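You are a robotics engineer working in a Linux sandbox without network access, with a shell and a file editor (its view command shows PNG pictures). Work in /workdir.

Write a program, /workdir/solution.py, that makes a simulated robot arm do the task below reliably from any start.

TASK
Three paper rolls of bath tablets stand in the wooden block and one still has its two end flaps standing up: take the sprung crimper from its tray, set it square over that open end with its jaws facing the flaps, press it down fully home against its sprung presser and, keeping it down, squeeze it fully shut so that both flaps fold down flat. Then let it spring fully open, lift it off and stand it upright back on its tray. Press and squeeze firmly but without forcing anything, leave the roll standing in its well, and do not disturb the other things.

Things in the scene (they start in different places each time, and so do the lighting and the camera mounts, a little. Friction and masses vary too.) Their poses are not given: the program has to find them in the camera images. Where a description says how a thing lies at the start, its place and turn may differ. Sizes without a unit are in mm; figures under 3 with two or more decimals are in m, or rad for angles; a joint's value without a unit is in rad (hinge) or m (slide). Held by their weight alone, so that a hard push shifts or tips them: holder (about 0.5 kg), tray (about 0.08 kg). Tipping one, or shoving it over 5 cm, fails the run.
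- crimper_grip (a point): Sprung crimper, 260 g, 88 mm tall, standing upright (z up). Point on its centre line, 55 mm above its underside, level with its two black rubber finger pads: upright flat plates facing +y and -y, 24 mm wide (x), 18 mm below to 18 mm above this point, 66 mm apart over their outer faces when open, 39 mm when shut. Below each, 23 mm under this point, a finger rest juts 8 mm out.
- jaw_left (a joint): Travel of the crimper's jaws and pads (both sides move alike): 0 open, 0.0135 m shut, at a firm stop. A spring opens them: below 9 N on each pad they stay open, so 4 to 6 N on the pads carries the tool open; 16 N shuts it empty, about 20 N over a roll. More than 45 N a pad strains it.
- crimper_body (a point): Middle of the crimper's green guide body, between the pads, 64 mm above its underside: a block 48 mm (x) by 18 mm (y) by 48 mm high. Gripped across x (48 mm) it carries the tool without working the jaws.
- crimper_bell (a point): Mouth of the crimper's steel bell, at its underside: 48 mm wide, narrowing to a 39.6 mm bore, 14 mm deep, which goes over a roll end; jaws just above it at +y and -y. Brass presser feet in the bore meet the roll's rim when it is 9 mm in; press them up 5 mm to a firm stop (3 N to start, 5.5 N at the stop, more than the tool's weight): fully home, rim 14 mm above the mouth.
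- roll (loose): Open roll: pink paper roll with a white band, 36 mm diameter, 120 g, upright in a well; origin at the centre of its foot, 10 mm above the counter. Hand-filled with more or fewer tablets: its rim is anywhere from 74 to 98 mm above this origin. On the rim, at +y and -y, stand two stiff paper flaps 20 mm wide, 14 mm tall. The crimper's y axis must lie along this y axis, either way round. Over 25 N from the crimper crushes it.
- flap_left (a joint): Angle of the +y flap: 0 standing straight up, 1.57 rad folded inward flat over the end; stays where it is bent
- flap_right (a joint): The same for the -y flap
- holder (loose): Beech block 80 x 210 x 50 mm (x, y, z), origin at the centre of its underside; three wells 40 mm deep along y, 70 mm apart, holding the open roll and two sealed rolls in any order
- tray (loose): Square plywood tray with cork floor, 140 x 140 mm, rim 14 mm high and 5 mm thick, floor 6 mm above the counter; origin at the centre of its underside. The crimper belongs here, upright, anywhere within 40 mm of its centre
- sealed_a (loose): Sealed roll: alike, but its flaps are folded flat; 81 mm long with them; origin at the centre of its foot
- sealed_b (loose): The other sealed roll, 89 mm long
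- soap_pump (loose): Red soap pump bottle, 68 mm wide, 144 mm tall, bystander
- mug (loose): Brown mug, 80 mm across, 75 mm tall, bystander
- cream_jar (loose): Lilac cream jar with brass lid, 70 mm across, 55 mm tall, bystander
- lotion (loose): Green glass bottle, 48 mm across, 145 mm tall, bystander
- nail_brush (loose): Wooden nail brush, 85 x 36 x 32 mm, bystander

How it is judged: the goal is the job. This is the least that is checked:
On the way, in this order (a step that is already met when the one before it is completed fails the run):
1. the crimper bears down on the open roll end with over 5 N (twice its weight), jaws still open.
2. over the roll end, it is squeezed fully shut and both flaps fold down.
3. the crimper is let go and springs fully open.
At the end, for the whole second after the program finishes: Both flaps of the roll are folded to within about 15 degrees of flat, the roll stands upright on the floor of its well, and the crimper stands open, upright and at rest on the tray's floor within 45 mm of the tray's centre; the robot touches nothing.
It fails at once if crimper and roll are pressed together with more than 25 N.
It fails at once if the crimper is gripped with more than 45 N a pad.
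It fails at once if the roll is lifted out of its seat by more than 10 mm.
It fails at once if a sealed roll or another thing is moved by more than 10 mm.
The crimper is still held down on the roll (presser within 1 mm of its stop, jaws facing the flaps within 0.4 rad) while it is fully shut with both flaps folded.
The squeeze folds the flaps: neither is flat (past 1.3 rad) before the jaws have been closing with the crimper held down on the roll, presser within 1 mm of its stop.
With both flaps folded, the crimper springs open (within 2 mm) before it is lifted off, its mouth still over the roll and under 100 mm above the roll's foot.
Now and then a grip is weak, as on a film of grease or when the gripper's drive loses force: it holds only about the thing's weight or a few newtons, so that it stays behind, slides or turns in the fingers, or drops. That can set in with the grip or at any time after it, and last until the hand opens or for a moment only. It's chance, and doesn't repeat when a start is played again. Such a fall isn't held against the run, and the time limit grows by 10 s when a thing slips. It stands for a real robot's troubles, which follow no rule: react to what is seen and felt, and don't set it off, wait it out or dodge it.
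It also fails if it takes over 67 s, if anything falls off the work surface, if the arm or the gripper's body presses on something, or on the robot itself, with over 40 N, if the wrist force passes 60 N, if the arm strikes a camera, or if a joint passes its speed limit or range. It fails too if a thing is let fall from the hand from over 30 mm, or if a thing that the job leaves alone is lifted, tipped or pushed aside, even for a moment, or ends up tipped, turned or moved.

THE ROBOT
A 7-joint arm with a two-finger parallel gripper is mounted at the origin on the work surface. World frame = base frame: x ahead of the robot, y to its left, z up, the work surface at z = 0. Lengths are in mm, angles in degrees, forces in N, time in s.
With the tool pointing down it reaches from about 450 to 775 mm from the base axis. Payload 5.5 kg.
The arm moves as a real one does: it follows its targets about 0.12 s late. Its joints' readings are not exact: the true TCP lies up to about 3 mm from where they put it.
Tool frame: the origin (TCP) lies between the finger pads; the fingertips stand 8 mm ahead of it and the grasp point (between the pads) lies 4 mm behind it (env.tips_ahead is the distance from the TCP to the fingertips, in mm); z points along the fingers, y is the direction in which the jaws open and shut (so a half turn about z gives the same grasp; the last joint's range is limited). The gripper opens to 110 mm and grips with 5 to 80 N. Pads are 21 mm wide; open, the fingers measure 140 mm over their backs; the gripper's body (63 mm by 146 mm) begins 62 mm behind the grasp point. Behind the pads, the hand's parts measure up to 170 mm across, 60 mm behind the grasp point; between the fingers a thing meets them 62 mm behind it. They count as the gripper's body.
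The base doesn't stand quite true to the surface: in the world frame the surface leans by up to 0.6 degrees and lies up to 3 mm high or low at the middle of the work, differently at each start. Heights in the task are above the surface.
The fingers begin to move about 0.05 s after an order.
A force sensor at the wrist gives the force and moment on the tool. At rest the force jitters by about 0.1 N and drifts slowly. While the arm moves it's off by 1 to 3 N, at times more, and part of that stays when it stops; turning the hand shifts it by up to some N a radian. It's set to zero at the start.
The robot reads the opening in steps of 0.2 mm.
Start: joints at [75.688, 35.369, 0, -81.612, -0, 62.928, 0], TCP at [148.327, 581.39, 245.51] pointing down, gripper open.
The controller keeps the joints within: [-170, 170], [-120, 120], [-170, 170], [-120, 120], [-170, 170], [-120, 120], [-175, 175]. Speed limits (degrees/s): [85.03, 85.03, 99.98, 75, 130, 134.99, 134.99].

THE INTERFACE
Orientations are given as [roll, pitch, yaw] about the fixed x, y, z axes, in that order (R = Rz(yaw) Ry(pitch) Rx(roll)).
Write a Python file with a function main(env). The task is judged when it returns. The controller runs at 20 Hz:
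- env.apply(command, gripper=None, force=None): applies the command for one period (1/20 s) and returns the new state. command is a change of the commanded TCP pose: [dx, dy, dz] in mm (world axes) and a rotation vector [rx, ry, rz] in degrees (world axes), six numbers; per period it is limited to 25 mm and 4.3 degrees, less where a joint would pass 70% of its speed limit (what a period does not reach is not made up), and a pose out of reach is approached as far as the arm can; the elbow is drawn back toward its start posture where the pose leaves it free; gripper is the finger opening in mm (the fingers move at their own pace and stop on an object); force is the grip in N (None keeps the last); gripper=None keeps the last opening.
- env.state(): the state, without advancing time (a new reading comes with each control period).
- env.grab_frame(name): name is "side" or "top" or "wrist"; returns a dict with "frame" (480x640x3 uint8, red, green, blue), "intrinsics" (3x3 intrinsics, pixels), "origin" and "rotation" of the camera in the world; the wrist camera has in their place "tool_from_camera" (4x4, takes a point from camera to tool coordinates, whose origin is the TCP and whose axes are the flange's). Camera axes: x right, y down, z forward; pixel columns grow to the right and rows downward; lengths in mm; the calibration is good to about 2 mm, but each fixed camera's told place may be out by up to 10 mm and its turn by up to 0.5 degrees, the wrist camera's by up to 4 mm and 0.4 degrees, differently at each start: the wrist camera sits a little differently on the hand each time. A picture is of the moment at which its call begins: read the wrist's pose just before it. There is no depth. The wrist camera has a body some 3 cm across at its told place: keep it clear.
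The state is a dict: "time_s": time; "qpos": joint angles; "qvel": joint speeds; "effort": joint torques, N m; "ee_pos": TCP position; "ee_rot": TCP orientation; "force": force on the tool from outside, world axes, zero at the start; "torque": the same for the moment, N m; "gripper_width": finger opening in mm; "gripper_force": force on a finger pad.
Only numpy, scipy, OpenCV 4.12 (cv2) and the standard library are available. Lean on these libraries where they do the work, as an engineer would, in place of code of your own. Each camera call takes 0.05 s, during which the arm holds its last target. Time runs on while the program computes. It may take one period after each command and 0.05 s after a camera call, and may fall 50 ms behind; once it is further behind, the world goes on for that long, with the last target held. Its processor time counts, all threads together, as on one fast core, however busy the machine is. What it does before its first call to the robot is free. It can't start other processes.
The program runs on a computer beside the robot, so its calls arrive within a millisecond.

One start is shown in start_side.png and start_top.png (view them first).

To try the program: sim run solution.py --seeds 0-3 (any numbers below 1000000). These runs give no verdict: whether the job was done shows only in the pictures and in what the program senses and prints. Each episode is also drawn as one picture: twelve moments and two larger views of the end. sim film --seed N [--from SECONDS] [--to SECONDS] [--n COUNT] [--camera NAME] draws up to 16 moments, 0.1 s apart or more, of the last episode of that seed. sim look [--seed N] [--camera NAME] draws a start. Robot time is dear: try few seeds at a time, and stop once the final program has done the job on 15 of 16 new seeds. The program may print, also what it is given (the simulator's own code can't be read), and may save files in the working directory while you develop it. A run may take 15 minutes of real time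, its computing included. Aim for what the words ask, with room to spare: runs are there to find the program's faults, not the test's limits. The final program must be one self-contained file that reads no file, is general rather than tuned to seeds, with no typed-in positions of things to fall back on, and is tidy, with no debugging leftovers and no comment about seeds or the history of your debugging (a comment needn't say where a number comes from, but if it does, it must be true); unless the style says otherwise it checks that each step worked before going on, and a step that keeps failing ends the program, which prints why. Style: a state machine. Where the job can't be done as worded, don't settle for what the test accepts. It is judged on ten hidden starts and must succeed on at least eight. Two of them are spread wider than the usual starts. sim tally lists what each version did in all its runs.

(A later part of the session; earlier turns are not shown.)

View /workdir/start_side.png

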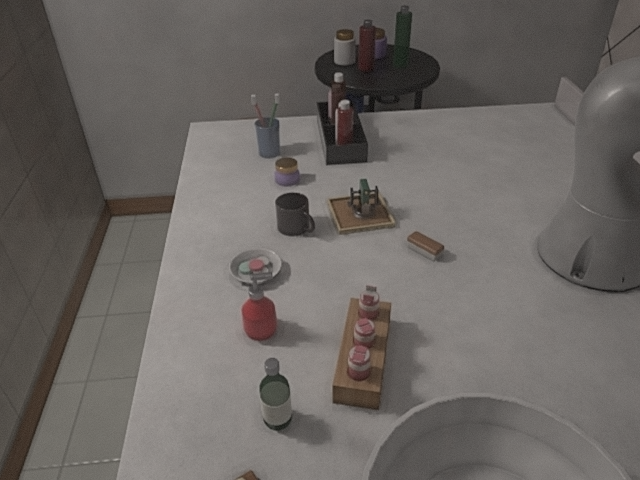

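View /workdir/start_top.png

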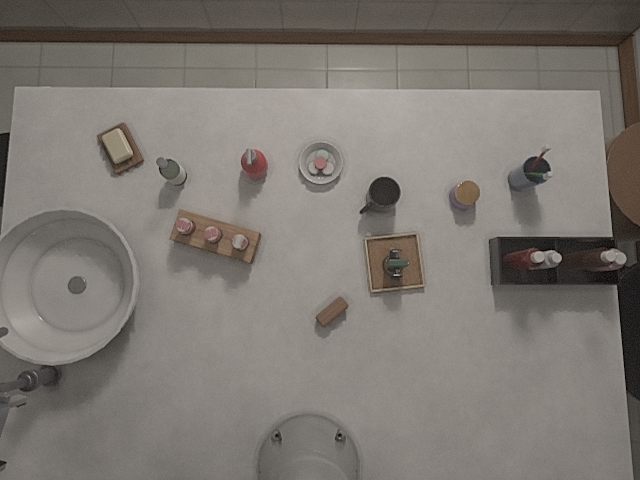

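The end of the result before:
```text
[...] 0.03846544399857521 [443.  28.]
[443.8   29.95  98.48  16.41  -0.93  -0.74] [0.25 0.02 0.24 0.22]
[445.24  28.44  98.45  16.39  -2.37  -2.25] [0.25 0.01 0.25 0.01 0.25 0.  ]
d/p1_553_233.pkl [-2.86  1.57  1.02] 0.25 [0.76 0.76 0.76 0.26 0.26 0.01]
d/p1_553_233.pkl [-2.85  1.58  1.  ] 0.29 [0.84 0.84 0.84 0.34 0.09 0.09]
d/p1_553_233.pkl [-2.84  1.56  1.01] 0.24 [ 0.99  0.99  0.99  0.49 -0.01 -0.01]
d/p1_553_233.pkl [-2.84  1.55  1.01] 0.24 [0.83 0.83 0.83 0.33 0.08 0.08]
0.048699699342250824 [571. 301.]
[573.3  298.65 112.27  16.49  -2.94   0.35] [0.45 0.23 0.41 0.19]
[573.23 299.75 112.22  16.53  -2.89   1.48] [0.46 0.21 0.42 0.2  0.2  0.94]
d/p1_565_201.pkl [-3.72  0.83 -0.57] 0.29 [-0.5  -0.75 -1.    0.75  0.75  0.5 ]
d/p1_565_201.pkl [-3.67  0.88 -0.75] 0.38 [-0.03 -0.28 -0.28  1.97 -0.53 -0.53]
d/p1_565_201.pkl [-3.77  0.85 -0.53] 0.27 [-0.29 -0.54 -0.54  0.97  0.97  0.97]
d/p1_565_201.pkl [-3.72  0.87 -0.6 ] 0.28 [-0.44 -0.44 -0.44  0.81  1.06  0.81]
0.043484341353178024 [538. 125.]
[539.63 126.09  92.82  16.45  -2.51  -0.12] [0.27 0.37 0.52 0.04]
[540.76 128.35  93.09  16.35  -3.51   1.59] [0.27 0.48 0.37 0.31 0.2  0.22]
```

```bash
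cd /workdir; cat > vision.part <<'E'
"""Crimp the open roll of bath tablets and put the crimper back on its tray.

Lengths are in mm, angles in degrees, forces in N.  The hand points straight
down; its `yaw` is the heading of the tool's x axis.
"""
import cv2
import numpy as np
from scipy.ndimage import gaussian_filter1d, map_coordinates
from scipy.optimize import least_squares
from scipy.spatial.transform import Rotation

PERIOD = 0.05

# Robot
PAD_HALF_WIDTH, PAD_TIP, PAD_BACK = 10.5, 8.0, -16.0   # in the tool frame
MIN_VIEW_RADIUS = 420.0     # nearest the TCP goes to the base axis for a picture
CAMERA_BACK = 62.0          # TCP this far past a thing puts the camera over it

# Holder, rolls and tray
HOLDER_SIZE, WELL_PITCH = (80.0, 210.0), 70.0
RIM_HEIGHTS = (84.0, 96.0, 108.0)       # lowest, middle, highest
DISC_RADIUS = 16.5                      # white end of a roll inside its pink rim
FLAP_Y, FLAP_HEIGHT = 15.3, 14.0
TRAY_SIZE, TRAY_FLOOR = (140.0, 140.0), 6.0

# Crimper
CRIMPER_HEIGHT = 88.0
BODY_HALF = (24.0, 9.0)     # green block, x and y
HOLD_HEIGHT = 40.0          # TCP above the mouth, fingertips on the finger rests
OPEN_WIDTH, SHUT_WIDTH = 66.0, 39.0
HOME_DEPTH = 14.0           # rim above the mouth when fully home


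class StepFailed(Exception):
    """A step did not give the result that it checks for."""


# ---------------------------------------------------------------- geometry

def rotation(rpy):
    return Rotation.from_euler("xyz", rpy, degrees=True).as_matrix()


def heading(yaw):
    return np.array([np.cos(np.radians(yaw)), np.sin(np.radians(yaw))])


def place(pose, points):
    """World positions of points given in the frame of pose (x, y, z, yaw)."""
    return np.asarray(points, float) @ rotation([0, 0, pose[3]]).T + pose[:3]


def wrap(angle, period):
    return (angle + period / 2) % period - period / 2


# ------------------------------------------------------------------ vision

class View:
    """A picture and the pose of the camera that took it."""

    def __init__(self, image, intrinsics, axes, origin):
        self.image = image
        self.intrinsics = np.asarray(intrinsics)
        self.axes = axes
        self.origin = np.asarray(origin, float)
        red, green, blue = cv2.split(image.astype(np.float32))
        # About +0.2 on pink paper, -0.2 on the crimper's body, 0 on wood and grey.
        self.pink = (red - 2 * green + blue) / (red + green + blue + 15)

    def project(self, points):
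        local = (np.asarray(points, float) - self.origin) @ self.axes
        focal = np.diag(self.intrinsics)[:2]
        return local[..., :2] / local[..., 2:] * focal + self.intrinsics[:2, 2]

    def sample(self, channel, points):
        return pixels_at(channel, self.project(points))

    def plan(self, channel, centre, height, half, cell):
        """The channel as a map of a level square: columns along x, rows along y."""
        x, y = grid(half, cell)
        points = np.stack([x + centre[0], y + centre[1], np.full_like(x, height)], -1)
        return cv2.remap(channel, self.project(points).astype(np.float32), None,
                         cv2.INTER_LINEAR)


def grid(half, cell):
    ticks = np.arange(-half, half + cell / 2, cell, dtype=float)
    return np.meshgrid(ticks, ticks)


def pixels_at(channel, pixels):
    return map_coordinates(channel, [pixels[..., 1], pixels[..., 0]], order=1, mode="nearest")


def best_match(plan, kernel, cell):
    """Best response of a kernel on a plan, and its offset from the plan's centre."""
    response = cv2.filter2D(plan, -1, kernel.astype(np.float32), borderType=cv2.BORDER_CONSTANT)
    _, score, _, spot = cv2.minMaxLoc(response)
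    return score, (np.array(spot) - (len(plan) - 1) / 2) * cell


def find_wooden(view, size, height):
    """Centre and yaw of the wooden rectangle of the given size in the top view."""
    centre, half, cell = (550.0, 0.0), 480, 4     # the part of the counter within reach
    colours = view.plan(cv2.GaussianBlur(view.image, (0, 0), 0.8), centre, height, half, cell)
    colours = colours / np.median(colours[colours.sum(2) > 30], axis=0)
    red, green, blue = np.moveaxis(colours, 2, 0)
    total = colours.sum(2) + 0.05
    wood = (((red - blue) / total > 0.065) & ((green - blue) / total > 0.015)).astype(np.float32)
    x, y = grid(132, cell)
    matches = []
    for yaw in range(-90, 90, 5):
        c, s = heading(yaw)
        outside = np.maximum(abs(c * x + s * y) - size[0] / 2, abs(c * y - s * x) - size[1] / 2)
        border, margin = (outside < 0) & (outside > -20), (outside > 6) & (outside < 22)
        matches.append((*best_match(wood, border / border.sum() - margin / margin.sum(), cell), yaw))
    score, offset, yaw = max(matches, key=lambda match: match[0])
    if score < 0.35:
        raise StepFailed(f"no wooden thing of {size[0]:.0f} x {size[1]:.0f} mm in the top view")
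    return centre + offset, yaw


def edge(start, end, outward, count):
    """Samples along a straight model edge: rows of (point, tangent, outward)."""
    start, end = np.array(start, float), np.array(end, float)
    tangent = (end - start) / np.linalg.norm(end - start)
    return np.array([[start + t * (end - start), tangent, outward]
                     for t in np.linspace(0.18, 0.82, count)])


def place_edges(pose, edges):
    placed = edges @ rotation([0, 0, pose[3]]).T
    placed[:, 0] += pose[:3]
    return placed


def trace_edges(view, channel, edges, reach):
    """Pixels near the model edges where the channel rises most steeply outward."""
    pixels = view.project(edges[:, 0])
    normals = (view.project(edges[:, 0] + edges[:, 1]) - pixels)[:, ::-1] * [1, -1]
    outward = view.project(edges[:, 0] + edges[:, 2]) - pixels
    normals *= np.sign((outward * normals).sum(1))[:, None]
    normals /= np.linalg.norm(normals, axis=1, keepdims=True) + 1e-9
    steps = np.arange(-reach - 2, reach + 2.1, 0.25)
    profiles = pixels_at(channel, pixels[:, None] + steps[:, None] * normals[:, None])
    slopes = gaussian_filter1d(profiles, 3, axis=1, order=1)[:, 8:-8]
    return pixels + steps[8:-8][slopes.argmax(1), None] * normals, normals


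def fit_pose(pose, sightings, reaches, fixed_yaw=False):
    """Refine (x, y, z, yaw) on sightings (view, channel, model edges).

    Returns the pose and the share of edge samples within a pixel of the model.
    """
    pose = np.array(pose, float)
    for reach in reaches:
        traces = [trace_edges(view, channel, place_edges(pose, edges), reach)
                  for view, channel, edges in sightings]

        def misfit(trial, start=pose):
            gaps = [((view.project(place(trial, edges[:, 0])) - pixels) * normals).sum(1)
                    for (view, _, edges), (pixels, normals) in zip(sightings, traces)]
            stay = (trial - start) * [0.02, 0.02, 0.02, 100 if fixed_yaw else 0.02]
            return np.concatenate(gaps + [stay])

        fit = least_squares(misfit, pose, loss="soft_l1", f_scale=0.4, max_nfev=8)
        pose = fit.x
    return pose, np.mean(abs(fit.fun[:-4]) < 1.0)


def mount_error(view, opening):
    """Shift of the wrist camera from its told place, from the finger pads it sees.

    The view is in the tool frame.
    """
    edges = []
    for y in (opening / 2, -opening / 2):
        corner = (PAD_HALF_WIDTH, y, PAD_TIP)
        edges += [edge((-PAD_HALF_WIDTH, y, PAD_TIP), corner, (0, 0, 1), 10),
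                  edge(corner, (PAD_HALF_WIDTH, y, PAD_BACK), (1, 0, 0), 10)]
    brightness = np.log(view.image.mean(2, dtype=np.float32) + 10)
    pose, agreement = fit_pose(np.zeros(4), [(view, brightness, np.concatenate(edges))],
                               (16, 8, 3, 2), fixed_yaw=True)
    if agreement < 0.7 or abs(pose[:3]).max() > 7:
        raise StepFailed("the finger pads are not seen clearly")
    return -pose[:3]


def spot_open_roll(view, holder, holder_yaw):
    """Rough pose of the roll whose end shows a white disc in a pink ring."""
    radius = np.hypot(*grid(20, 1))
    ring, disc = abs(radius - DISC_RADIUS - 1) < 1.5, radius < 11
    kernel = ring / ring.sum() - 2 * disc / disc.sum()
    matches = []
    for well in (-WELL_PITCH, 0, WELL_PITCH):
        centre = holder + well * heading(holder_yaw + 90)
        for height in RIM_HEIGHTS:
            score, offset = best_match(view.plan(view.pink, centre, height, 50, 1), kernel, 1)
            matches.append((score, *(centre + offset), height))
    score, *position = max(matches)
    if score < 0.03:
        raise StepFailed("no open roll is seen in the holder")
    return np.array([*position, flap_yaw([view], position)])


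def flap_yaw(views, position):
    """Yaw of the roll at which the flaps' top edges fall on the most pink."""
    tops = [(x, y, FLAP_HEIGHT) for x in np.linspace(-9, 9, 10) for y in (-FLAP_Y, FLAP_Y)]
    inside = np.array(tops) * [0.8, 0.8, 1]
    yaws = np.arange(-90.0, 90.0, 2.0)
    tops, inside = (np.array([place(np.r_[position, yaw], points) for yaw in yaws])
                    for points in (tops, inside))
    scores = sum(view.sample(view.pink, tops).mean(1) for view in views)
    return yaws[gaussian_filter1d(scores, 1.5, mode="wrap").argmax()]


def measure_roll(views, pose):
    """Centre of the open roll's rim and its yaw, from two or more views."""
    angles = [a + side for side in (0, 180) for a in range(-42, 43, 6)]   # clear of the flaps
    arcs = np.array([[[*DISC_RADIUS * heading(a), 0], [*heading(a + 90), 0], [*heading(a), 0]]
                     for a in angles])
    sightings = [(view, view.pink, arcs) for view in views]
    for reaches in ((8, 6, 4), (3, 2)):
        pose, agreement = fit_pose(pose, sightings, reaches, fixed_yaw=True)
        pose[3] = flap_yaw(views, pose[:3])
    if agreement < 0.65 or not RIM_HEIGHTS[0] - 12 < pose[2] < RIM_HEIGHTS[-1] + 12:
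        raise StepFailed("the open roll's rim is not seen clearly")
    return pose


def spot_green(view, centre, height, half):
    """Rough pose of the top of the crimper's body near centre, or None."""
    cell = 2
    plan = view.plan(-view.pink, centre, height, half, cell)
    green = np.clip((plan - np.median(plan)) / 0.12, 0, 1)
    x, y = grid(40, cell)
    matches = []
    for yaw in range(-90, 90, 10):
        c, s = heading(yaw)
        outside = np.maximum(abs(c * x + s * y) - BODY_HALF[0], abs(c * y - s * x) - BODY_HALF[1])
        body, margin = outside < 0, (outside > 1) & (outside < 10)
        matches.append((*best_match(green, body / body.sum() - margin / margin.sum(), cell), yaw))
    score, offset, yaw = max(matches, key=lambda match: match[0])
    return np.array([*(centre + offset), height, yaw]) if score > 0.4 else None


def measure_crimper(views, pose):
    """Centre and yaw of the top of the crimper's body, from its outline in the views."""
    hx, hy = BODY_HALF
    sides = [edge((s * hx, -hy, 0), (s * hx, hy, 0), (s, 0, 0), 8) for s in (-1, 1)]
    sides += [edge((-hx, s * hy, 0), (hx, s * hy, 0), (0, s, 0), 12) for s in (-1, 1)]
    sightings = []
    for view in views:
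        camera = (view.origin - pose[:3]) @ rotation([0, 0, pose[3]])
        outline = [side for side in sides if (camera - side[0, 0]) @ side[0, 2] < 3]
        sightings.append((view, view.pink, np.concatenate(outline)))
    pose, agreement = fit_pose(pose, sightings, (10, 6, 3, 2))
    if agreement < 0.65:
        raise StepFailed("the crimper's top is not seen clearly")
    return pose
E
cat > t1.py <<'E'
exec(open('vision.part').read())
import pickle,glob,time
np.set_printoptions(precision=2,suppress=True)
def wv(f,e):
    T=np.array(f['tool_from_camera']);R=rotation(f['st']['ee_rot'])
    return View(f['frame'],f['intrinsics'],R@T[:3,:3],f['st']['ee_pos']+R@(T[:3,3]+e))
for fn in sorted(glob.glob('d/p1*')):
    d=pickle.load(open(fn,'rb'));f=d['top'];t=time.process_time()
    top=View(f['frame'],f['intrinsics'],rotation(f['rotation']),f['origin'])
    h=find_wooden(top,HOLDER_SIZE,50);tr=find_wooden(top,TRAY_SIZE,10);print(h,tr,spot_green(top,tr[0],94,80),time.process_time()-t)
    f=d['W'][0];T=np.array(f['tool_from_camera'])
    e=mount_error(View(f['frame'],f['intrinsics'],T[:3,:3],T[:3,3]),110.6);print('e',e)
    V=[wv(f,e) for f in d['W']]
    for i in range(4): print(spot_open_roll(V[i],*h))
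    t=time.process_time();r=spot_open_roll(V[0],*h);print('roll',measure_roll(V[:4],r),measure_roll(V[1:3],r),time.process_time()-t)
    for i in range(6,10): 
        c=spot_green(V[i],tr[0],94,80);print(c,measure_crimper([V[i]],c))
    print(measure_crimper(V[6:],c),measure_crimper(V[7:9],c))
E
python3 t1.py
```

```text
(array([434., 112.]), 0) (array([ 562., -188.]), -70) [ 572. -190.   94.  -60.] 0.18512814999999994
e [-2.21 -2.36  0.39]
[444.  23.  84.  -2.]
[443.  19.  84.  72.]
[445.  24.  96.  68.]
[445.  18.  84.  86.]
roll [444.92  27.65  96.29  -2.  ] [444.81  27.64  96.36  -2.  ] 0.05745908200000005
[ 580. -206.   94.  -50.] [ 579.9  -205.03   88.19  -53.47]
[ 580. -204.   94.  -50.] [ 580.11 -205.75   89.55  -52.68]
[ 580. -204.   94.  -50.] [ 579.29 -205.49   89.82  -53.31]
[ 580. -206.   94.  -50.] [ 579.87 -205.03   89.53  -53.41]
[ 579.83 -205.3    90.76  -53.2 ] [ 580.   -205.31   91.23  -52.96]
(array([550., 228.]), -20) (array([ 382., -312.]), -20) [ 380. -308.   94.  -70.] 0.17898897599999986
e [-2.74  1.56  0.93]
[573.94 300.78 108.   -44.  ]
[573.94 300.78 108.   -50.  ]
[572.94 300.78 108.   -50.  ]
[574.94 302.78 108.   -72.  ]
roll [573.06 299.94 110.5  -44.  ] [572.94 300.03 110.29 -46.  ] 0.0546133310000001
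[ 382. -310.   94.  -80.] [ 383.05 -312.5    93.25  -77.63]
[ 382. -310.   94.  -80.] [ 381.58 -310.76   89.45  -76.83]
[ 384. -310.   94.  -70.] [ 380.   -310.61   88.43  -77.08]
[ 382. -310.   94.  -80.] [ 381.3  -308.15   81.56  -76.55]
Traceback (most recent call last):
  File "/workdir/t1.py", line 18, in <module>
    print(measure_crimper(V[6:],c),measure_crimper(V[7:9],c))
          ~~~~~~~~~~~~~~~^^^^^^^^^
  File "<string>", line 260, in measure_crimper
StepFailed: the crimper's top is not seen clearly
```

```bash
cd /workdir; cat > t2.py <<'E'
exec(open('t1.py').read().split('for fn in')[0])
rows=[]
for fn,pose,e,rp in zip(sorted(glob.glob('d/p1*')),([580,-205.3,91,-53],[381.5,-310.5,91,-77],None),([-2.2,-2.4,.4],[-2.7,1.6,.9],[-3.7,.85,-.6]),([445,27.6,96.3],[573,300,110.5],[540.7,128,92])):
    d=pickle.load(open(fn,'rb'));V=[wv(f,np.array(e)) for f in d['W']]
    if pose is None: pose=measure_crimper([V[6]],spot_green(V[6],d['c']['tray'][1],94,80))
    pose=np.array(pose,float);row=[]
    for v in V[6:]:
        c=(v.project(pose[:3])-[70,70]).astype(int)
        g=np.clip(128-v.pink*600,0,255).astype(np.uint8)
        im=cv2.cvtColor(cv2.resize(g[c[1]:c[1]+140,c[0]:c[0]+140],None,fx=3,fy=3),cv2.COLOR_GRAY2BGR)
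        uv=v.project(place(pose,[(24,9,0),(24,-9,0),(-24,-9,0),(-24,9,0)]))
        cv2.polylines(im,[((uv-c+.5)*3).astype(np.int32)],True,(0,0,255));row.append(im)
    rows.append(np.hstack(row))
    rows.append(np.hstack([cv2.cvtColor(np.clip(60+v.plan(v.pink,rp[:2],rp[2],35,70/419)*800,0,255).astype(np.uint8),cv2.COLOR_GRAY2BGR)[:420,:420][60:360] for v in V[:4]]))
cv2.imwrite('m.png',np.vstack(rows))
E
python3 t2.py
```

View /workdir/m.png

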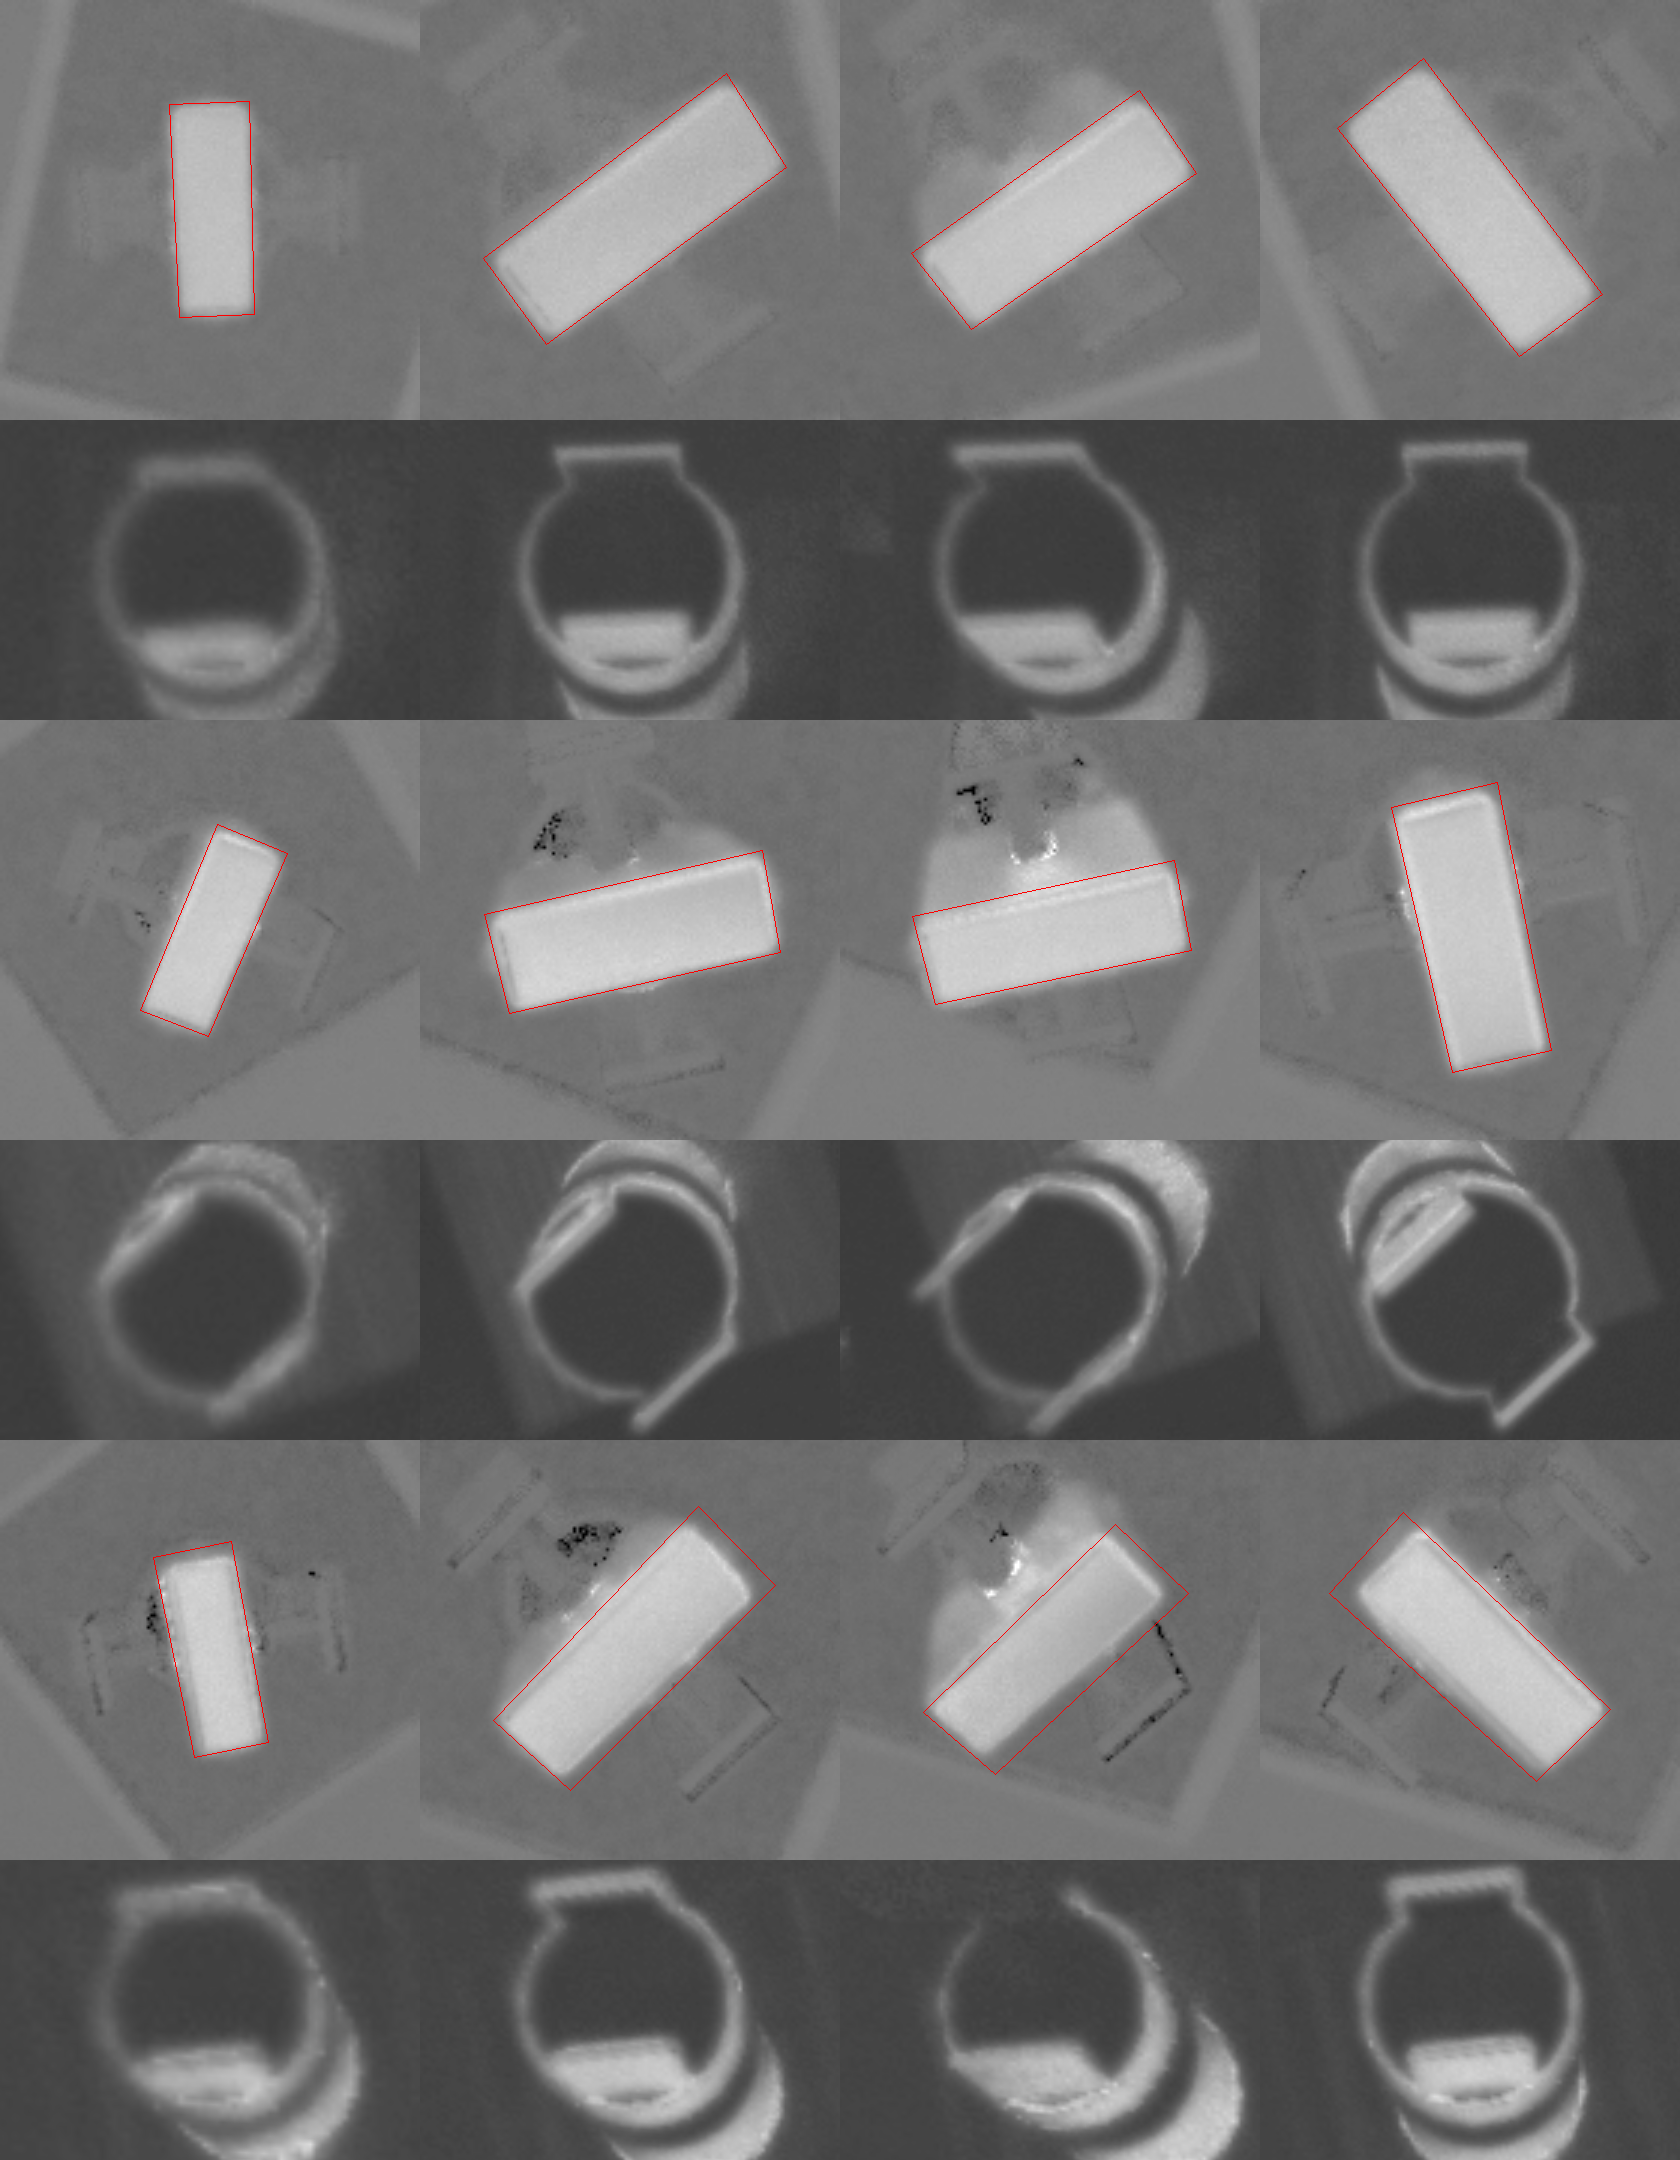

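```bash
cd /workdir; python3 - <<'E'
s=open('vision.part').read()
s=s.replace('''        # About +0.2 on pink paper, -0.2 on the crimper's body, 0 on wood and grey.
        self.pink = (red - 2 * green + blue) / (red + green + blue + 15)
''','''        self.chroma = red - 2 * green + blue
        # About +0.2 on pink paper, -0.15 on the crimper's body, 0 on wood and grey.
        self.pink = self.chroma / (cv2.blur(red + green + blue, (5, 5)) + 30)
''')
a=s.index('def flap_yaw');b=s.index('def measure_roll')
s=s[:a]+'''def flap_yaw(views, position):
    """Yaw of the roll at which a drawing of its rim and flaps best fits the views."""
    half, cell = 30, 0.5
    x, y = grid(half, cell)
    radius = np.hypot(x, y)
    ring = ((radius > DISC_RADIUS) & (radius < ROLL_RADIUS)).astype(np.uint8) * 255
    inner, outer = (np.array([(u, v, w) for u in (-FLAP_HALF_WIDTH, FLAP_HALF_WIDTH)
                              for w in (0, FLAP_HEIGHT)]) for v in FLAP_FACES)
    yaws = np.arange(-90.0, 90.0, 3.0)
    misfit = np.zeros(len(yaws))
    for view in views:
        camera = view.origin - position
        seen = np.clip(view.plan(view.pink, position, position[2], half, cell) / 0.16, 0, 1)
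        # The roll's side shows on the camera's side of the rim and is left out.
        side = (radius > ROLL_RADIUS) & (np.hypot(x - camera[0] / 20, y - camera[1] / 20) < radius)
        side &= np.hypot(x - camera[0] / 12, y - camera[1] / 12) < ROLL_RADIUS + 4

        def paint(drawing, points, shade):
            level = camera[:2] + (points - camera)[:, :2] * camera[2] / (camera[2] - points[:, 2:])
            hull = cv2.convexHull(((level + half) / cell * 16).astype(np.int32))
            cv2.fillConvexPoly(drawing, hull, shade, shift=4)

        for i, yaw in enumerate(yaws):
            drawing = ring.copy()
            for turn in (rotation([0, 0, yaw]), rotation([0, 0, yaw + 180])):
                paint(drawing, np.vstack([inner, outer]) @ turn.T, 255)
                if camera @ turn[:, 1] < FLAP_FACES[0]:      # a flap is white inside
                    paint(drawing, inner @ turn.T, 0)
            misfit[i] += ((cv2.GaussianBlur(drawing, (0, 0), 1.5) / 255 - seen)[~side] ** 2).sum()
    return yaws[gaussian_filter1d(misfit, 1, mode="wrap").argmin()]


'''+s[b:]
s=s.replace('''DISC_RADIUS = 16.5                      # white end of a roll inside its pink rim
FLAP_Y, FLAP_HEIGHT = 15.3, 14.0''','''ROLL_RADIUS = 18.0
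DISC_RADIUS = 16.3                      # white end of a roll inside its pink rim
FLAP_HALF_WIDTH, FLAP_HEIGHT = 10.0, 14.0
FLAP_FACES = (14.0, 16.0)               # inner and outer, from the roll's axis''')
s=s.replace("(view, view.pink, arcs)","(view, view.chroma, arcs)")
a=s.index("    sightings = []\n    for view in views:\n        camera = (view");b=s.index("    pose, agreement = fit_pose(pose, sightings, (10")
s=s[:a]+"    sightings = [(view, view.chroma, np.concatenate(sides)) for view in views]\n"+s[b:]
s=s.replace("/ 0.12, 0, 1)","/ 0.1, 0, 1)")
open('vision.part','w').write(s)
E
python3 t1.py
```

```text
(array([434., 112.]), 0) (array([ 562., -188.]), -70) [ 570. -190.   94.  -50.] 0.19910196600000007
e [-2.21 -2.36  0.39]
[444.  23.  84.  -6.]
[443.  18.  84.  75.]
[444.  24.  96.  54.]
[445.  18.  84.  87.]
roll [444.79  27.29  95.16  -3.  ] [444.59  27.22  94.98  -3.  ] 0.48857595899999984
[ 580. -206.   94.  -50.] [ 579.82 -204.96   87.47  -52.59]
[ 580. -204.   94.  -50.] [ 579.91 -205.59   90.49  -52.83]
[ 580. -204.   94.  -50.] [ 578.6  -205.73   88.54  -52.71]
[ 580. -206.   94.  -50.] [ 580.06 -204.92   90.28  -53.01]
[ 579.84 -205.27   91.55  -52.84] [ 579.75 -205.48   91.29  -52.73]
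(array([550., 228.]), -20) (array([ 382., -312.]), -20) [ 380. -306.   94.  -80.] 0.192691363
e [-2.74  1.56  0.93]
[573.94 300.78 108.   -45.  ]
[573.94 300.78 108.   -45.  ]
[572.94 299.78 108.   -42.  ]
[574.94 302.78 108.   -48.  ]
roll [573.05 300.2  110.02 -45.  ] [572.8  300.55 109.21 -45.  ] 0.4826234890000003
[ 382. -310.   94.  -80.] [ 381.74 -309.72   89.96  -76.53]
[ 382. -310.   94.  -80.] [ 381.5  -310.54   91.19  -76.51]
[ 384. -310.   94.  -70.] [ 380.41 -310.23   90.23  -75.94]
[ 382. -310.   94.  -80.] [ 381.81 -309.65   91.26  -76.55]
[ 381.84 -310.11   92.92  -76.34] [ 381.48 -310.37   92.    -76.36]
(array([562., 196.]), -15) (array([ 534., -292.]), -20) [ 538. -286.   94.  -50.] 0.18406700099999984
e [-3.7   0.82 -0.55]
[539.88 122.39  84.     0.  ]
[536.88 119.39  84.    57.  ]
[537.88 121.39  84.     3.  ]
[539.88 119.39  84.    -6.  ]
roll [540.41 126.45  90.96  -6.  ] [539.68 126.07  89.69  -6.  ] 0.4791922359999998
[ 536. -292.   94.  -40.] [ 534.62 -290.65   85.07  -44.64]
[ 538. -290.   94.  -40.] [ 535.51 -291.54   86.58  -45.44]
[ 540. -290.   94.  -40.] [ 534.55 -291.     86.19  -44.54]
[ 536. -292.   94.  -40.] [ 534.96 -289.83   85.9   -44.43]
[ 535.27 -290.8    87.92  -44.74] [ 535.43 -291.29   87.88  -44.89]
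```

```bash
cd /workdir; python3 - <<'E'
s=open('vision.part').read()
s=s.replace("def fit_pose(pose, sightings, reaches, fixed_yaw=False):","def fit_pose(pose, sightings, reaches, fixed=()):")
s=s.replace('''    Returns the pose and the share of edge samples within a pixel of the model.
    """
    pose = np.array(pose, float)
''','''    The coordinates listed in `fixed` stay as they are.  Returns the pose and
    the share of edge samples within a pixel of the model.
    """
    pose = np.array(pose, float)
    stiffness = np.array([100 if i in fixed else 0.02 for i in range(4)])
''')
s=s.replace('''            stay = (trial - start) * [0.02, 0.02, 0.02, 100 if fixed_yaw else 0.02]
            return np.concatenate(gaps + [stay])''','''            return np.concatenate(gaps + [(trial - start) * stiffness])''')
s=s.replace("(16, 8, 3, 2), fixed_yaw=True)","(16, 8, 3, 2), fixed=[3])")
a=s.index('def spot_open_roll');b=s.index('def flap_yaw')
s=s[:a]+'''def spot_open_roll(views, places):
    """Rough position of the roll end, near one of places, that is a white disc in a pink ring."""
    radius = np.hypot(*grid(20, 1))
    ring, disc = abs(radius - DISC_RADIUS - 1) < 1.5, radius < 11
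    kernel = ring / ring.sum() - 2 * disc / disc.sum()
    matches = []
    for centre in places:
        for height in np.arange(RIM_RANGE[0] - 4, RIM_RANGE[1] + 5, 4):
            plan = np.mean([view.plan(view.pink, centre, height, 50, 1) for view in views], 0)
            score, offset = best_match(plan, kernel, 1)
            matches.append((score, *(centre + offset), height))
    score, *position = max(matches)
    if score < 0.03:
        raise StepFailed("no open roll is seen in the holder")
    return np.array(position)


'''+s[b:]
a=s.index('def measure_roll');b=s.index('def spot_green')
s=s[:a]+'''def measure_roll(views, position):
    """Centre of the open roll's rim and its yaw.  The last view is from overhead."""
    angles = [a + side for side in (0, 180) for a in range(-42, 43, 6)]   # clear of the flaps
    arcs = np.array([[[*DISC_RADIUS * heading(a), 0], [*heading(a + 90), 0], [*heading(a), 0]]
                     for a in angles])
    sightings = [(view, view.chroma, arcs) for view in views]
    pose = np.r_[position, flap_yaw(views, position)]
    pose, _ = fit_pose(pose, sightings, (5, 3, 2), fixed=[3])
    pose, agreement = fit_pose(pose, sightings[-1:], (3, 2), fixed=[2, 3])
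    if agreement < 0.65 or not RIM_RANGE[0] - 12 < pose[2] < RIM_RANGE[1] + 12:
        raise StepFailed("the open roll's rim is not seen clearly")
    pose[3] = flap_yaw(views, pose[:3])
    return pose


'''+s[b:]
s=s.replace("RIM_HEIGHTS = (84.0, 96.0, 108.0)       # lowest, middle, highest","RIM_RANGE = (84.0, 108.0)               # height of the open roll's rim")
open('vision.part','w').write(s)
E
cat > ctl0.part <<'E'


class Arm:
    def __init__(self, env):
        self.env = env
        self.state = env.state()
        self.camera_shift = np.zeros(3)
        self.sync()

    def sync(self):
        self.target = np.array(self.state["ee_pos"], float)
        self.yaw = self.state["ee_rot"][2] % 360

    def step(self, shift=(0, 0, 0), turn=(0, 0, 0), opening=None, grip=None):
        self.state = self.env.apply([*shift, *turn], opening, grip)
        self.target += shift
        self.yaw += turn[2]

    def wait(self, seconds, **kw):
        for _ in range(round(seconds / PERIOD)):
            self.step(**kw)

    def move(self, goal, yaw=None, speed=330, settle=True):
        shift = np.asarray(goal) - self.target
        turn = 0 if yaw is None else yaw - self.yaw
        seconds = max(np.linalg.norm(shift) / speed * 1.5, abs(turn) / 70 * 1.5, np.sqrt(6*np.linalg.norm(shift)/1500),0.15)
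        t = np.linspace(0, 1, int(np.ceil(seconds / PERIOD)) + 1)
        for share in np.diff(3 * t ** 2 - 2 * t ** 3):
            self.step(shift * share, (0, 0, turn * share))
        if settle:
            self.wait(0.3)

    def force(self, n=4):
        f=[]
        for _ in range(n):
            self.step(); f.append(self.state["force"])
        return np.mean(f,0)

    def look(self, tool=False):
        s = self.env.state()
        shot = self.env.grab_frame("wrist")
        T = np.asarray(shot["tool_from_camera"])
        R, p = (np.eye(3), 0) if tool else (rotation(s["ee_rot"]), s["ee_pos"])
        return View(shot["frame"], shot["intrinsics"], R @ T[:3, :3], p + R @ (T[:3, 3] + self.camera_shift))

    def look_at(self, xy, z, yaw):
        p = xy + CAMERA_BACK * heading(yaw)
        p *= max(1, MIN_VIEW_RADIUS / np.linalg.norm(p))
        self.move([*p, z], yaw)
        return self.look()


def main(env):
    np.set_printoptions(precision=2,suppress=True,linewidth=160)
    shot = env.grab_frame("top")
    top = View(shot["frame"], shot["intrinsics"], rotation(shot["rotation"]), shot["origin"])
    holder, hy = find_wooden(top, HOLDER_SIZE, 50)
    tray, _ = find_wooden(top, TRAY_SIZE, 10)
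    a = Arm(env)
    a.move(a.target+[0,0,50], settle=False)
    yaw = 180+hy
    a.move([*holder, 260], yaw)
    a.camera_shift = mount_error(a.look(True), a.state["gripper_width"]); print(a.camera_shift)
    V=[a.look()]
    r = spot_open_roll(V, [holder + k*70*heading(hy+90) for k in (-1,0,1)])
    V.append(a.look_at(r[:2]+50*heading(hy+90), 180, yaw))
    V.append(a.look_at(r[:2], 170, yaw))
    roll = measure_roll(V, spot_open_roll(V,[r[:2]])); print('roll',r,roll,a.state['time_s'])
    ry = 180+wrap(roll[3],180)
    c = spot_green(top, tray, 94, 80)
    cy = 160+wrap(c[3]+20,180)
    V=[a.look_at(c[:2]-40*heading(cy), 175, cy)]
    c = spot_green(V[0], c[:2], 94, 80)
    V.append(a.look_at(c[:2], 135, cy))
    c = measure_crimper(V,c); print('crimper',c, measure_crimper(V[1:],c))
    cy += wrap(c[3]-cy,180)
    a.step(opening=75, grip=20)
    a.move([*c[:2], 120], cy, settle=False)
    a.move([*c[:2], c[2]-48+9]); a.look()
    f0=a.force()
    while a.state['force'][2]-f0[2]<2.5 and a.target[2]>c[2]-48-8: a.step((0,0,-.4))
    zt=a.state['ee_pos'][2]; print('touch',zt,a.target[2],a.state['time_s'])
    a.move([*c[:2], zt+.4])
    a.wait(.8,opening=30,grip=6); a.look(); print(a.state['gripper_width'],a.state['gripper_force'])
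    a.move([*c[:2], 195],speed=200); a.look()
    a.move([*roll[:2],195],ry,speed=250); a.look()
    a.move([*roll[:2],roll[2]+40+17],speed=150); a.look()
    f0=a.force(); print('down',a.state['time_s'])
    while a.state['force'][2]-f0[2]<9 and np.linalg.norm((a.state['force']-f0)[:2])<8 and a.target[2]>roll[2]+40-22:
        a.step((0,0,-.6 if a.state['force'][2]-f0[2]<1.5 else -.2))
    a.wait(.3);a.look(); print('pressed',a.state['time_s'],a.state['ee_pos'][2]-40-roll[2],a.state['force']-f0)
    for g in list(np.linspace(8,30,20))+[30]*20:
        a.step((0,0,np.clip((a.state['force'][2]-f0[2]-10)*.01,-.1,.1)),opening=30,grip=g)
    a.look(); print('shut',a.state['time_s'],a.state['gripper_width'],a.state['force']-f0)
    a.wait(1.5,grip=5); a.look(); print('open',a.state['time_s'],a.state['gripper_width'],a.state['force']-f0)
    if a.state['gripper_width']<64:
        a.wait(1,opening=70); a.wait(.7,opening=30,grip=6); print('open',a.state['time_s'],a.state['gripper_width'])
    a.step(grip=6)
    a.move(a.target+[0,0,20],speed=30,settle=False)
    a.move([*roll[:2],195],speed=150)
    a.look_at(roll[:2],195,ry)
    a.move([*tray,195],speed=250); a.look()
    a.move([*tray,zt+6],speed=200); f0=a.force()
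    while a.state['force'][2]-f0[2]<3 and a.target[2]>zt-6: a.step((0,0,-.4))
    a.wait(.5,opening=80); a.move([*tray,150]); a.look()
E
cat > rec.part <<'E'


_main = main
def main(env):
    import pickle, time, traceback
    class Rec:
        tips_ahead=env.tips_ahead
        S=[];F=[]
        def apply(s,c,gripper=None,force=None):
            st=env.apply(c,gripper,force); s.S.append(dict(st,cmd=list(c),g=gripper,f=force)); return st
        def state(s): return env.state()
        def grab_frame(s,n):
            st=env.state(); f=env.grab_frame(n); s.F.append(dict(f,st=st,name=n)); return f
    r=Rec()
    try: _main(r)
    finally:
        fn=f'd/r_{int(time.time()*1000)%10**8}.pkl'; print('log',fn); pickle.dump((r.S,r.F),open(fn,'wb'))
E
cat vision.part ctl0.part rec.part > dev.py; sim run dev.py --seeds 0-1
```

```text
seed 0: stopped at 3.44 s: the program stopped with an error, or used up its computing time (3.44 s, 0.14 s of it while the program computed)
  peaks (forces smoothed over 0.04 s; joint_speed as a share of its limit): {'wrist_N': 1.98, 'joint_speed': 0.3}
  printed:
    Traceback (most recent call last):
      File "/workdir/dev.py", line 403, in main
        try: _main(r)
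             ~~~~~^^^
      File "/workdir/dev.py", line 346, in main
        a.camera_shift = mount_error(a.look(True), a.state["gripper_width"]); print(a.camera_shift)
                         ~~~~~~~~~~~^^^^^^^^^^^^^^^^^^^^^^^^^^^^^^^^^^^^^^^^
      File "/workdir/dev.py", line 190, in mount_error
        raise StepFailed("the finger pads are not seen clearly")
    program.StepFailed: the finger pads are not seen clearly
    log d/r_17599365.pkl
seed 1: ran (32.39 s, 0.24 s of it while the program computed)
  peaks (forces smoothed over 0.04 s; joint_speed as a share of its limit): {'wrist_N': 15.81, 'joint_speed': 0.54}
  printed:
    [-2.21 -2.36  0.46]
    roll [443.  22.  84.] [444.5   27.92  92.31  -3.  ] 5.35
    crimper [ 579.56 -205.04   89.34  -53.28] [ 579.59 -205.15   89.13  -53.42]
    touch 46.82712435366376 45.93855215968949 9.9917
    65.824 6.013239658204839
    down 15.8417
    pressed 18.9917 -8.524569703088886 [-1.8  -0.57 17.67]
    shut 21.0417 37.994 [-1.37 -0.31 10.05]
    open 22.5917 65.824 [-0.05  0.24  5.75]
    log d/r_17622003.pkl
seed 0 drawn, picture: /workdir/pics/film_6_0.png
seed 1 drawn, picture: /workdir/pics/film_6_1.png
2 run
```

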